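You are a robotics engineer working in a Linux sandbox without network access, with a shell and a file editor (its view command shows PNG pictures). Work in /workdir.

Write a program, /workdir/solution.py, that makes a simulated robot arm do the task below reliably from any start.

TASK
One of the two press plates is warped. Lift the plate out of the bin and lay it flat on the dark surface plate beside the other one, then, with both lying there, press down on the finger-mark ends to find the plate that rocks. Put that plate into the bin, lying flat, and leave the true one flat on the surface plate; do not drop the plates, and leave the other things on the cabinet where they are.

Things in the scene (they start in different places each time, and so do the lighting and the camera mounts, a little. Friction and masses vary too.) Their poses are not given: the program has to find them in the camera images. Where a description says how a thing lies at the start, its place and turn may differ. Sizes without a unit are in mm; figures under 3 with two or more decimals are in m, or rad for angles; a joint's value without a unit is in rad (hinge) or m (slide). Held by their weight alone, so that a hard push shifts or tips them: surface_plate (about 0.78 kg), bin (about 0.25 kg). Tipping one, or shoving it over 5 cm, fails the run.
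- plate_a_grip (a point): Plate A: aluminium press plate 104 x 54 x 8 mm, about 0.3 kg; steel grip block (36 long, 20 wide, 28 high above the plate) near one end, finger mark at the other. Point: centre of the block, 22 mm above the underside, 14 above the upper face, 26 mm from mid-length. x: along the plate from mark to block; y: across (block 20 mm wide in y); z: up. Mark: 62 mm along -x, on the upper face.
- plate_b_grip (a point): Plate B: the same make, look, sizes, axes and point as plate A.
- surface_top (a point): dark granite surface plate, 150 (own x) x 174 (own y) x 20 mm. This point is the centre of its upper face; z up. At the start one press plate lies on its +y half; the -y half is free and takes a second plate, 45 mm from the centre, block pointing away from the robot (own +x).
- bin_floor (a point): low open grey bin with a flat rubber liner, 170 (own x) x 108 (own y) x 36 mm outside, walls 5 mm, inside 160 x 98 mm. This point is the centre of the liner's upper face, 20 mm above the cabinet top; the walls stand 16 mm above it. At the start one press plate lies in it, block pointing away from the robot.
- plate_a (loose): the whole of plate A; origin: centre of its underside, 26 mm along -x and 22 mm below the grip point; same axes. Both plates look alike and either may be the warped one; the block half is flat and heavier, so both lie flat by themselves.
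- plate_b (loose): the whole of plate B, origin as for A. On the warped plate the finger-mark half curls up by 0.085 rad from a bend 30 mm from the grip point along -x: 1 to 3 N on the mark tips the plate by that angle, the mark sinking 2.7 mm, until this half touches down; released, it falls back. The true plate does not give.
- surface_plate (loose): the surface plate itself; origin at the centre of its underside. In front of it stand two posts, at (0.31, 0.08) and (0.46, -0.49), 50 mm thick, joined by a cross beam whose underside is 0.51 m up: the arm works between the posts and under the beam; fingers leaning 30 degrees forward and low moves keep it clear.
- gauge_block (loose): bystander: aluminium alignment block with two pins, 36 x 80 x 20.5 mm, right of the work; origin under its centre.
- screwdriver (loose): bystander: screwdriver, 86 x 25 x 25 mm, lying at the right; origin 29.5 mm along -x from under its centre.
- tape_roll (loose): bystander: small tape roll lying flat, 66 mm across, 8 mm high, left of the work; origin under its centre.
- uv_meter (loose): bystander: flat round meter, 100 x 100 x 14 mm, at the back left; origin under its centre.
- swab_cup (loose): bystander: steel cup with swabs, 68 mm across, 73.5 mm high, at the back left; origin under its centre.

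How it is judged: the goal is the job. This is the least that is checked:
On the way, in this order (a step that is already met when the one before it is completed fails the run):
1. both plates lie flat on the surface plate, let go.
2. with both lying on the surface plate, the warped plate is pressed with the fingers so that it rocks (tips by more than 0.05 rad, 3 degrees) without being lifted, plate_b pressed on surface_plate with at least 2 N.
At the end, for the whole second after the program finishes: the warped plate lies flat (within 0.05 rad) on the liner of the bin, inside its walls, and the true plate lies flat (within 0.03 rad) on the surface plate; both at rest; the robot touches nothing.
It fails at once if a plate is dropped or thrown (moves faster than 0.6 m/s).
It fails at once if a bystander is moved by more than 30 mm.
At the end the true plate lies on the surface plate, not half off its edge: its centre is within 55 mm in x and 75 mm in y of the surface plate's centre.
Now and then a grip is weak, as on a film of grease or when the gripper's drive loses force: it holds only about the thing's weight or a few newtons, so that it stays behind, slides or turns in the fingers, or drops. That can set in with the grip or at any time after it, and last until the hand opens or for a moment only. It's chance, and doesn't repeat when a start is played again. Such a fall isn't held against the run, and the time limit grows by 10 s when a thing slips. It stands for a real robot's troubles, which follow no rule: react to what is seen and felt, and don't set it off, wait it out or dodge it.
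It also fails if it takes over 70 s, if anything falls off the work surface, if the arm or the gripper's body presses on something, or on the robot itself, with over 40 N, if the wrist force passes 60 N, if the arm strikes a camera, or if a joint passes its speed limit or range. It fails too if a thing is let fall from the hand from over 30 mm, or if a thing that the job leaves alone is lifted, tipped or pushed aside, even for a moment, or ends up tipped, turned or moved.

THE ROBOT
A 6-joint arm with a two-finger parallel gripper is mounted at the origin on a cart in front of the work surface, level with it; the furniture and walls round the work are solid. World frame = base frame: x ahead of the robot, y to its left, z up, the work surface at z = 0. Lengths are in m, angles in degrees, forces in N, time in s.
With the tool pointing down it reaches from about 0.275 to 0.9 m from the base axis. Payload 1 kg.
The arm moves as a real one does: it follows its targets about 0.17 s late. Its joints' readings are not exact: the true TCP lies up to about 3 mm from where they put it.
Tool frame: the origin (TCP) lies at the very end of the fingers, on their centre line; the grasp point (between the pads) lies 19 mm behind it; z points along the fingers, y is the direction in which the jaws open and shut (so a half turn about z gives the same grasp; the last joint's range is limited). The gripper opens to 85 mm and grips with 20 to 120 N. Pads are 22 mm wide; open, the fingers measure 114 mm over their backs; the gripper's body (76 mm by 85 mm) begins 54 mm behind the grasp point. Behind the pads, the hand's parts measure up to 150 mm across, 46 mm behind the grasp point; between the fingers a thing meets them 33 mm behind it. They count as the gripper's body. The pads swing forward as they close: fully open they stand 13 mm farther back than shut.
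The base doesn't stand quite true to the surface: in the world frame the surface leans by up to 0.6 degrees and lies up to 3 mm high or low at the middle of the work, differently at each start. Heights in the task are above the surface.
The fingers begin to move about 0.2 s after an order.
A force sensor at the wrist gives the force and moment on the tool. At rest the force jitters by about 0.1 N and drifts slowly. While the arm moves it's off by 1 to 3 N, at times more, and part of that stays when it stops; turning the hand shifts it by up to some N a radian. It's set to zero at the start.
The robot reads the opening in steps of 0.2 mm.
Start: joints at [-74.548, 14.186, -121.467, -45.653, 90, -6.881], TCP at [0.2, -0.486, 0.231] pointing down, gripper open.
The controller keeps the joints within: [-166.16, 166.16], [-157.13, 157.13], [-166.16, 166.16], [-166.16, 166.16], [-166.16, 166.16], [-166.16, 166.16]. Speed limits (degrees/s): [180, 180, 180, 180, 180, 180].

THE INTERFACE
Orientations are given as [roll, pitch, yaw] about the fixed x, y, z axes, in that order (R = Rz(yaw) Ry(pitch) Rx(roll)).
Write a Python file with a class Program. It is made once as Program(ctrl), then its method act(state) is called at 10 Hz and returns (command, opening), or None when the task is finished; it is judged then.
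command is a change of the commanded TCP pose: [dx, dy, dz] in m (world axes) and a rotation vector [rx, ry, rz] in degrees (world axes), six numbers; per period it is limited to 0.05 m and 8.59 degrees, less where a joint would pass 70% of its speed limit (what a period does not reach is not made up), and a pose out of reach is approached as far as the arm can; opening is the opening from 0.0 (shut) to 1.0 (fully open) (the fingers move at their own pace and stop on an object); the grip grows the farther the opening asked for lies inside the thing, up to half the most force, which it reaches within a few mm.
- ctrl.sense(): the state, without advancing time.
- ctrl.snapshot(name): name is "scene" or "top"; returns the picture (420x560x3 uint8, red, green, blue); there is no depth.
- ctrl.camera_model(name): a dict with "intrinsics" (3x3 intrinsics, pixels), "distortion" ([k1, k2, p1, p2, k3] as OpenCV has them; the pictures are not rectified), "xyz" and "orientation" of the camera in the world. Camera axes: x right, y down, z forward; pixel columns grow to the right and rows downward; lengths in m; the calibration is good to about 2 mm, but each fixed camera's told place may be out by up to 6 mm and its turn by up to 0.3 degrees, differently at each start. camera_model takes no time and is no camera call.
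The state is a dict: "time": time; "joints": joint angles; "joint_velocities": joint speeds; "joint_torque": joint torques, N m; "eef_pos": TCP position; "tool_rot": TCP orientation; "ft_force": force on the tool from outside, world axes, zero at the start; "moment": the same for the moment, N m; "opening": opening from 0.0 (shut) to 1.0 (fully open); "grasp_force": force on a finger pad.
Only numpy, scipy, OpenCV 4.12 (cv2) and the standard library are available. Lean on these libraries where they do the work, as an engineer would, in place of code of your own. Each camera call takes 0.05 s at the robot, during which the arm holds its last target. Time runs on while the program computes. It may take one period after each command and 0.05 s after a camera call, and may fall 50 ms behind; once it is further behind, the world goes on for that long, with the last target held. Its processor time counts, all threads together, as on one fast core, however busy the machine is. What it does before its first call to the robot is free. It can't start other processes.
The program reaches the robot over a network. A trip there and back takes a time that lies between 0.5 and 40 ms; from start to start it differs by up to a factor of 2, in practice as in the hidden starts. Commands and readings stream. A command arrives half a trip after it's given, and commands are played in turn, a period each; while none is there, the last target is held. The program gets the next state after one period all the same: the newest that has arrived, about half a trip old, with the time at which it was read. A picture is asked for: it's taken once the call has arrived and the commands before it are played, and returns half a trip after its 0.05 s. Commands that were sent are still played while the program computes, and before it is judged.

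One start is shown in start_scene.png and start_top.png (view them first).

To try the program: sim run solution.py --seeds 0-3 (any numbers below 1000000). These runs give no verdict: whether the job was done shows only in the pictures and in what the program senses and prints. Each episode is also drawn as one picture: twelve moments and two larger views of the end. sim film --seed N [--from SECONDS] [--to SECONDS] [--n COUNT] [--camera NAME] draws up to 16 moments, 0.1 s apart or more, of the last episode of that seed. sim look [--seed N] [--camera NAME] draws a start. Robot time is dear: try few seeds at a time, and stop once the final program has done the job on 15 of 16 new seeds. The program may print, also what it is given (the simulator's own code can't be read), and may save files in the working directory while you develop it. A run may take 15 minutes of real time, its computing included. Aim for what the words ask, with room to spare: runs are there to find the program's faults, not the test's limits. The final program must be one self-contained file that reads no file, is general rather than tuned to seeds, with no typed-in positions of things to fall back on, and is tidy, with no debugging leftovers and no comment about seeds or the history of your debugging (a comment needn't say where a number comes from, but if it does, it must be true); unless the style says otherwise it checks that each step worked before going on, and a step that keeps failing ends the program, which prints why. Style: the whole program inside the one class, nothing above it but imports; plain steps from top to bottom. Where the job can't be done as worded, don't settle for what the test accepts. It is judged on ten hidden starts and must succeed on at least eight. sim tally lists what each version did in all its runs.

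View /workdir/start_scene.png

View /workdir/start_top.png

```bash
cd /workdir; ls -la; sim --help; sim run --help; sim look --help; sim film --help; nproc; python3 -c "import cv2,scipy;print(cv2.__version__,scipy.__version__)"
```

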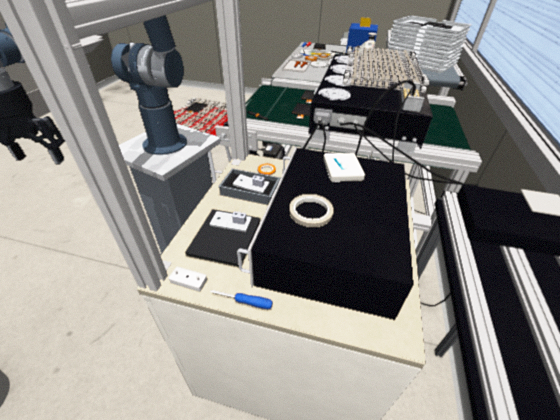

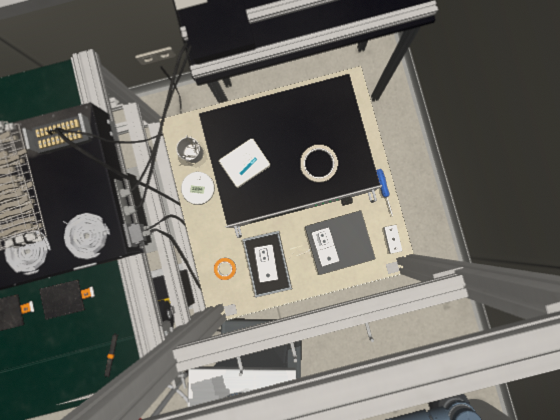

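```text
total 760
drwxr-xr-x  3 agent agent   4096 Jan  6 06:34 .
drwxr-xr-x 23 root  root    4096 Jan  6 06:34 ..
drwxr-xr-x  2 agent agent   4096 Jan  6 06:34 pics
-rw-r--r--  1 agent agent 441483 Jan  1  1970 start_scene.png
-rw-r--r--  1 agent agent 321614 Jan  1  1970 start_top.png
usage: sim [-h] {run,look,film,tally} ...

positional arguments:
  {run,look,film,tally}

options:
  -h, --help            show this help message and exit
usage: sim run [-h] [--seeds SEEDS] [--film] program

positional arguments:
  program

options:
  -h, --help     show this help message and exit
  --seeds SEEDS
  --film
usage: sim look [-h] [--seed SEED] [--camera CAMERA]

options:
  -h, --help       show this help message and exit
  --seed SEED
  --camera CAMERA
usage: sim film [-h] [--seed SEED] [--from START] [--to STOP] [--n N]
                [--camera CAMERA]

options:
  -h, --help       show this help message and exit
  --seed SEED
  --from START
  --to STOP
  --n N
  --camera CAMERA
4
4.12.0 1.16.1
```

```bash
cd /workdir; python3 -c "
import cv2
a=cv2.imread('start_top.png');b=cv2.imread('start_scene.png')
print(a.shape)
cv2.imwrite('t.png',cv2.resize(a[180:330,200:420],None,fx=6,fy=6,interpolation=cv2.INTER_CUBIC))
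cv2.imwrite('s.png',cv2.resize(b[150:310,140:340],None,fx=6,fy=6,interpolation=cv2.INTER_CUBIC))
"
mkdir -p d
cat > probe.py <<'E'
import numpy as np, cv2, pickle, time, os
class Program:
    def __init__(s,ctrl):
        s.c=ctrl
    def act(s,st):
        d={n:(s.c.camera_model(n),[s.c.snapshot(n) for _ in range(2)]) for n in('top','scene')}
        print(st); print({n:d[n][0] for n in d})
        k=len(os.listdir('d'))
        pickle.dump(d,open('d/p%02d.pkl'%k,'wb'))
        return None
E
sim run probe.py --seeds 0-7; ls d pics; sim tally
```

View /workdir/t.png

View /workdir/s.png

```text
(420, 560, 3)
seed 0: ran (1.59 s)
  peaks (forces smoothed over 0.04 s; joint_speed as a share of its limit): {'wrist_N': 0.62, 'joint_speed': 0.01}
  printed:
    {'time': 0.0, 'joints': array([ -74.545654  ,   14.51298826, -121.85804219,  -45.31438781,
             90.00119149,   -6.88224298]), 'joint_velocities': array([-0.0753684 ,  0.81934871, -1.24966025,  1.07836093, -0.16409469,
           -0.02557692]), 'joint_torque': array([-2.69479355e-02, -2.09646223e+01,  1.20628639e+01, -3.45237819e+00,
           -6.70347099e-03,  1.41415943e-02]), 'eef_pos': array([ 0.19821234, -0.48084457,  0.22440231]), 'tool_rot': array([-179.87218635,    1.0488854 ,  -67.66225207]), 'ft_force': array([0., 0., 0.]), 'moment': array([-3.06280665e-05, -4.30946680e-04,  2.60684128e-04]), 'grasp_force': 0.0, 'opening': 0.9994379391100702}
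    {'top': {'intrinsics': array([[456.73260569,   0.        , 286.39115194],
           [  0.        , 456.73260569, 207.49942104],
           [  0.        ,   0.        ,   1.        ]]), 'distortion': array([0.01265215, 0.        , 0.        , 0.        , 0.        ]), 'xyz': array([ 0.55050641, -0.13551474,  1.37272661]), 'orientation': array([-176.53585463,    0.23089141,  -89.84605146])}, 'scene': {'intrinsics': array([[302.42724856,   0.        , 281.57778682],
           [  0.        , 302.42724856, 208.27851133],
           [  0.        ,   0.        ,   1.        ]]), 'distortion': array([-0.00283303,  0.        ,  0.        ,  0.        ,  0.        ]), 'xyz': array([ 0.95212012, -0.72214001,  0.59365648]), 'orientation': array([-128.64138813,    1.06225126,   31.05490793])}}
seed 1: ran (1.6 s)
  peaks (forces smoothed over 0.04 s; joint_speed as a share of its limit): {'wrist_N': 0.03, 'joint_speed': 0.0}
  printed:
    {'time': 0.0, 'joints': array([ -74.55092942,   14.18885622, -121.47541111,  -45.30260235,
             89.99671608,   -6.88097244]), 'joint_velocities': array([-0.06555554, -0.01589785, -0.00593543,  0.05244811,  0.00983332,
            0.05035841]), 'joint_torque': array([  0.1586375 , -27.80428169,  15.7034749 ,  -3.53482293,
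             0.04221234,   0.03319584]), 'eef_pos': array([ 0.1990774 , -0.48421963,  0.23006902]), 'tool_rot': array([-179.95992965,    0.35945337,  -67.66982093]), 'ft_force': array([0., 0., 0.]), 'moment': array([0.00499492, 0.00332975, 0.00188214]), 'grasp_force': 0.0, 'opening': 0.9994379391100702}
    {'top': {'intrinsics': array([[456.73260569,   0.        , 286.39115194],
           [  0.        , 456.73260569, 207.49942104],
           [  0.        ,   0.        ,   1.        ]]), 'distortion': array([0.01265215, 0.        , 0.        , 0.        , 0.        ]), 'xyz': array([ 0.56135282, -0.13781707,  1.36587197]), 'orientation': array([-178.40312121,   -0.37662203,  -91.10341299])}, 'scene': {'intrinsics': array([[302.42724856,   0.        , 281.57778682],
           [  0.        , 302.42724856, 208.27851133],
           [  0.        ,   0.        ,   1.        ]]), 'distortion': array([-0.00283303,  0.        ,  0.        ,  0.        ,  0.        ]), 'xyz': array([ 0.97311984, -0.70011543,  0.59416867]), 'orientation': array([-129.74957137,    0.36336176,   29.96561179])}}
seed 2: ran (1.59 s)
  peaks (forces smoothed over 0.04 s; joint_speed as a share of its limit): {'wrist_N': 0.62, 'joint_speed': 0.01}
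  printed:
    {'time': 0.0, 'joints': array([ -74.54342704,   14.51315726, -121.8586109 ,  -45.31323475,
             90.00161924,   -6.88059146]), 'joint_velocities': array([-0.11700245,  0.81698697, -1.12328809,  1.08454074, -0.07915029,
           -0.05170259]), 'joint_torque': array([-7.84452043e-02, -2.10254397e+01,  1.20681897e+01, -3.45490435e+00,
            3.55815414e-03, -2.59854009e-02]), 'eef_pos': array([ 0.19823012, -0.48082723,  0.22439304]), 'tool_rot': array([-179.87156533,    1.05071499,  -67.66167287]), 'ft_force': array([0., 0., 0.]), 'moment': array([-7.66776441e-05,  7.25652323e-04,  5.47209665e-04]), 'grasp_force': 0.0, 'opening': 0.9994379391100702}
    {'top': {'intrinsics': array([[456.73260569,   0.        , 286.39115194],
           [  0.        , 456.73260569, 207.49942104],
           [  0.        ,   0.        ,   1.        ]]), 'distortion': array([0.01265215, 0.        , 0.        , 0.        , 0.        ]), 'xyz': array([ 0.53386424, -0.15576117,  1.39356697]), 'orientation': array([-176.582508  ,    0.66292744,  -91.68534789])}, 'scene': {'intrinsics': array([[302.42724856,   0.        , 281.57778682],
           [  0.        , 302.42724856, 208.27851133],
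           [  0.        ,   0.        ,   1.        ]]), 'distortion': array([-0.00283303,  0.        ,  0.        ,  0.        ,  0.        ]), 'xyz': array([ 0.94629442, -0.72329426,  0.59881604]), 'orientation': array([-129.96383109,   -0.7797367 ,   31.4970432 ])}}
seed 3: ran (1.6 s)
  peaks (forces smoothed over 0.04 s; joint_speed as a share of its limit): {'wrist_N': 0.61, 'joint_speed': 0.01}
  printed:
    {'time': 0.0, 'joints': array([ -74.54165801,   14.51678254, -121.85720584,  -45.31505376,
             90.00531371,   -6.88122638]), 'joint_velocities': array([-0.13276388,  0.87263748, -1.17587568,  1.22967283, -0.08917635,
           -0.04178055]), 'joint_torque': array([-2.12262520e-01, -2.12955245e+01,  1.20010841e+01, -3.40726600e+00,
            4.46846821e-03, -5.34161928e-03]), 'eef_pos': array([ 0.19826289, -0.48083107,  0.22437625]), 'tool_rot': array([-179.86783776,    1.05066925,  -67.65926893]), 'ft_force': array([0., 0., 0.]), 'moment': array([-0.00393222,  0.00061589,  0.00299763]), 'grasp_force': 0.0, 'opening': 0.9994379391100702}
    {'top': {'intrinsics': array([[456.73260569,   0.        , 286.39115194],
           [  0.        , 456.73260569, 207.49942104],
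           [  0.        ,   0.        ,   1.        ]]), 'distortion': array([0.01265215, 0.        , 0.        , 0.        , 0.        ]), 'xyz': array([ 0.53779134, -0.1505109 ,  1.38615139]), 'orientation': array([-176.92016704,    0.34615808,  -90.71471284])}, 'scene': {'intrinsics': array([[302.42724856,   0.        , 281.57778682],
           [  0.        , 302.42724856, 208.27851133],
           [  0.        ,   0.        ,   1.        ]]), 'distortion': array([-0.00283303,  0.        ,  0.        ,  0.        ,  0.        ]), 'xyz': array([ 0.95088888, -0.70919526,  0.60643381]), 'orientation': array([-129.36184691,   -1.61992107,   31.85757538])}}
seed 4: ran (1.62 s)
  peaks (forces smoothed over 0.04 s; joint_speed as a share of its limit): {'wrist_N': 0.61, 'joint_speed': 0.01}
  printed:
    {'time': 0.0, 'joints': array([ -74.54907803,   14.51559008, -121.85683217,  -45.31380029,
             89.99866167,   -6.8812567 ]), 'joint_velocities': array([-0.12219179,  0.85778528, -1.19834494,  1.11438166, -0.11883122,
            0.01084936]), 'joint_torque': array([ 1.10475190e-01, -2.12025017e+01,  1.19993278e+01, -3.43154289e+00,
           -1.92423729e-02, -1.97768551e-02]), 'eef_pos': array([ 0.19817511, -0.4808633 ,  0.22438572]), 'tool_rot': array([-179.87447876,    1.05115577,  -67.66665751]), 'ft_force': array([0., 0., 0.]), 'moment': array([ 0.00069755, -0.00130464,  0.00610508]), 'grasp_force': 0.0, 'opening': 0.9994379391100702}
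    {'top': {'intrinsics': array([[456.73260569,   0.        , 286.39115194],
           [  0.        , 456.73260569, 207.49942104],
           [  0.        ,   0.        ,   1.        ]]), 'distortion': array([0.01265215, 0.        , 0.        , 0.        , 0.        ]), 'xyz': array([ 0.5602439 , -0.13795284,  1.36542146]), 'orientation': array([-176.72381199,   -0.48378105,  -91.88468246])}, 'scene': {'intrinsics': array([[302.42724856,   0.        , 281.57778682],
           [  0.        , 302.42724856, 208.27851133],
           [  0.        ,   0.        ,   1.        ]]), 'distortion': array([-0.00283303,  0.        ,  0.        ,  0.        ,  0.        ]), 'xyz': array([ 0.96704246, -0.69554558,  0.62048688]), 'orientation': array([-131.55436739,    0.22108793,   31.90393229])}}
seed 5: ran (1.63 s)
  peaks (forces smoothed over 0.04 s; joint_speed as a share of its limit): {'wrist_N': 0.62, 'joint_speed': 0.01}
  printed:
    {'time': 0.0, 'joints': array([ -74.54421528,   14.51179353, -121.85962199,  -45.31485853,
             90.00181923,   -6.88189295]), 'joint_velocities': array([-7.72830902e-02,  9.09908290e-01, -1.21586425e+00,  1.03248971e+00,
           -9.11315253e-02,  1.01367521e-03]), 'joint_torque': array([-6.41640053e-02, -2.10654516e+01,  1.20468465e+01, -3.42608675e+00,
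           -4.58718788e-02,  1.64927319e-02]), 'eef_pos': array([ 0.19822423, -0.48082964,  0.2244032 ]), 'tool_rot': array([-179.87157982,    1.04872593,  -67.66116379]), 'ft_force': array([0., 0., 0.]), 'moment': array([-0.00587548, -0.00206647, -0.00050126]), 'grasp_force': 0.0, 'opening': 0.9994379391100702}
    {'top': {'intrinsics': array([[456.73260569,   0.        , 286.39115194],
           [  0.        , 456.73260569, 207.49942104],
           [  0.        ,   0.        ,   1.        ]]), 'distortion': array([0.01265215, 0.        , 0.        , 0.        , 0.        ]), 'xyz': array([ 0.52691392, -0.15213205,  1.39123156]), 'orientation': array([-176.07171802,    0.34792095,  -91.13878008])}, 'scene': {'intrinsics': array([[302.42724856,   0.        , 281.57778682],
           [  0.        , 302.42724856, 208.27851133],
           [  0.        ,   0.        ,   1.        ]]), 'distortion': array([-0.00283303,  0.        ,  0.        ,  0.        ,  0.        ]), 'xyz': array([ 0.95902813, -0.69625797,  0.58985911]), 'orientation': array([-128.65508773,    0.50659279,   29.30951728])}}
seed 6: ran (1.62 s)
  peaks (forces smoothed over 0.04 s; joint_speed as a share of its limit): {'wrist_N': 0.61, 'joint_speed': 0.01}
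  printed:
    {'time': 0.0, 'joints': array([ -74.54935675,   14.51355648, -121.85821485,  -45.31402681,
             89.99778296,   -6.88066963]), 'joint_velocities': array([-0.15006702,  0.89639007, -1.14918214,  1.05208819, -0.12376442,
            0.02276516]), 'joint_torque': array([ 1.27536543e-01, -2.11166901e+01,  1.20436573e+01, -3.40214513e+00,
            3.84667586e-02,  1.58394919e-02]), 'eef_pos': array([ 0.1981673 , -0.48085752,  0.2243948 ]), 'tool_rot': array([-179.87546707,    1.0503912 ,  -67.66752511]), 'ft_force': array([0., 0., 0.]), 'moment': array([ 0.00072672, -0.00393196,  0.00271123]), 'grasp_force': 0.0, 'opening': 0.9994379391100702}
    {'top': {'intrinsics': array([[456.73260569,   0.        , 286.39115194],
           [  0.        , 456.73260569, 207.49942104],
           [  0.        ,   0.        ,   1.        ]]), 'distortion': array([0.01265215, 0.        , 0.        , 0.        , 0.        ]), 'xyz': array([ 0.54437485, -0.1613228 ,  1.39594035]), 'orientation': array([-177.21072773,    0.29260474,  -88.63279869])}, 'scene': {'intrinsics': array([[302.42724856,   0.        , 281.57778682],
           [  0.        , 302.42724856, 208.27851133],
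           [  0.        ,   0.        ,   1.        ]]), 'distortion': array([-0.00283303,  0.        ,  0.        ,  0.        ,  0.        ]), 'xyz': array([ 0.97416441, -0.69203134,  0.61853407]), 'orientation': array([-129.99057005,    1.13557726,   31.0218877 ])}}
seed 7: ran (1.64 s)
  peaks (forces smoothed over 0.04 s; joint_speed as a share of its limit): {'wrist_N': 0.04, 'joint_speed': 0.0}
  printed:
    {'time': 0.0, 'joints': array([ -74.54367172,   14.18851514, -121.85526506,  -45.31038081,
             90.00275375,   -6.88170552]), 'joint_velocities': array([-0.08085191,  0.02671163,  0.01631139,  0.014534  , -0.02105017,
           -0.04082205]), 'joint_torque': array([-2.49121792e-01, -2.76187137e+01,  1.18535933e+01, -3.38997688e+00,
           -2.69634088e-02, -4.99996159e-02]), 'eef_pos': array([ 0.19834219, -0.48122398,  0.22733451]), 'tool_rot': array([-179.90938557,    0.72778548,  -67.66140832]), 'ft_force': array([0., 0., 0.]), 'moment': array([ 0.00463352, -0.00161505, -0.00427815]), 'grasp_force': 0.0, 'opening': 0.9994379391100702}
    {'top': {'intrinsics': array([[456.73260569,   0.        , 286.39115194],
           [  0.        , 456.73260569, 207.49942104],
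           [  0.        ,   0.        ,   1.        ]]), 'distortion': array([0.01265215, 0.        , 0.        , 0.        , 0.        ]), 'xyz': array([ 0.54497865, -0.1407062 ,  1.36335253]), 'orientation': array([-177.29446542,   -1.06158247,  -90.91171006])}, 'scene': {'intrinsics': array([[302.42724856,   0.        , 281.57778682],
           [  0.        , 302.42724856, 208.27851133],
           [  0.        ,   0.        ,   1.        ]]), 'distortion': array([-0.00283303,  0.        ,  0.        ,  0.        ,  0.        ]), 'xyz': array([ 0.93531821, -0.7169555 ,  0.58946502]), 'orientation': array([-128.72556058,    0.16454422,   28.77095838])}}
8 run
d:
p00.pkl
p01.pkl
p02.pkl
p03.pkl
p04.pkl
p05.pkl
p06.pkl
p07.pkl

pics:
version 1, probe.py: 8 runs, on seeds 0-7; peak wrist force 1 N, highest fall 0 mm, largest shift of a thing to be left alone 0 mm
The program as it stands hasn't run.
```

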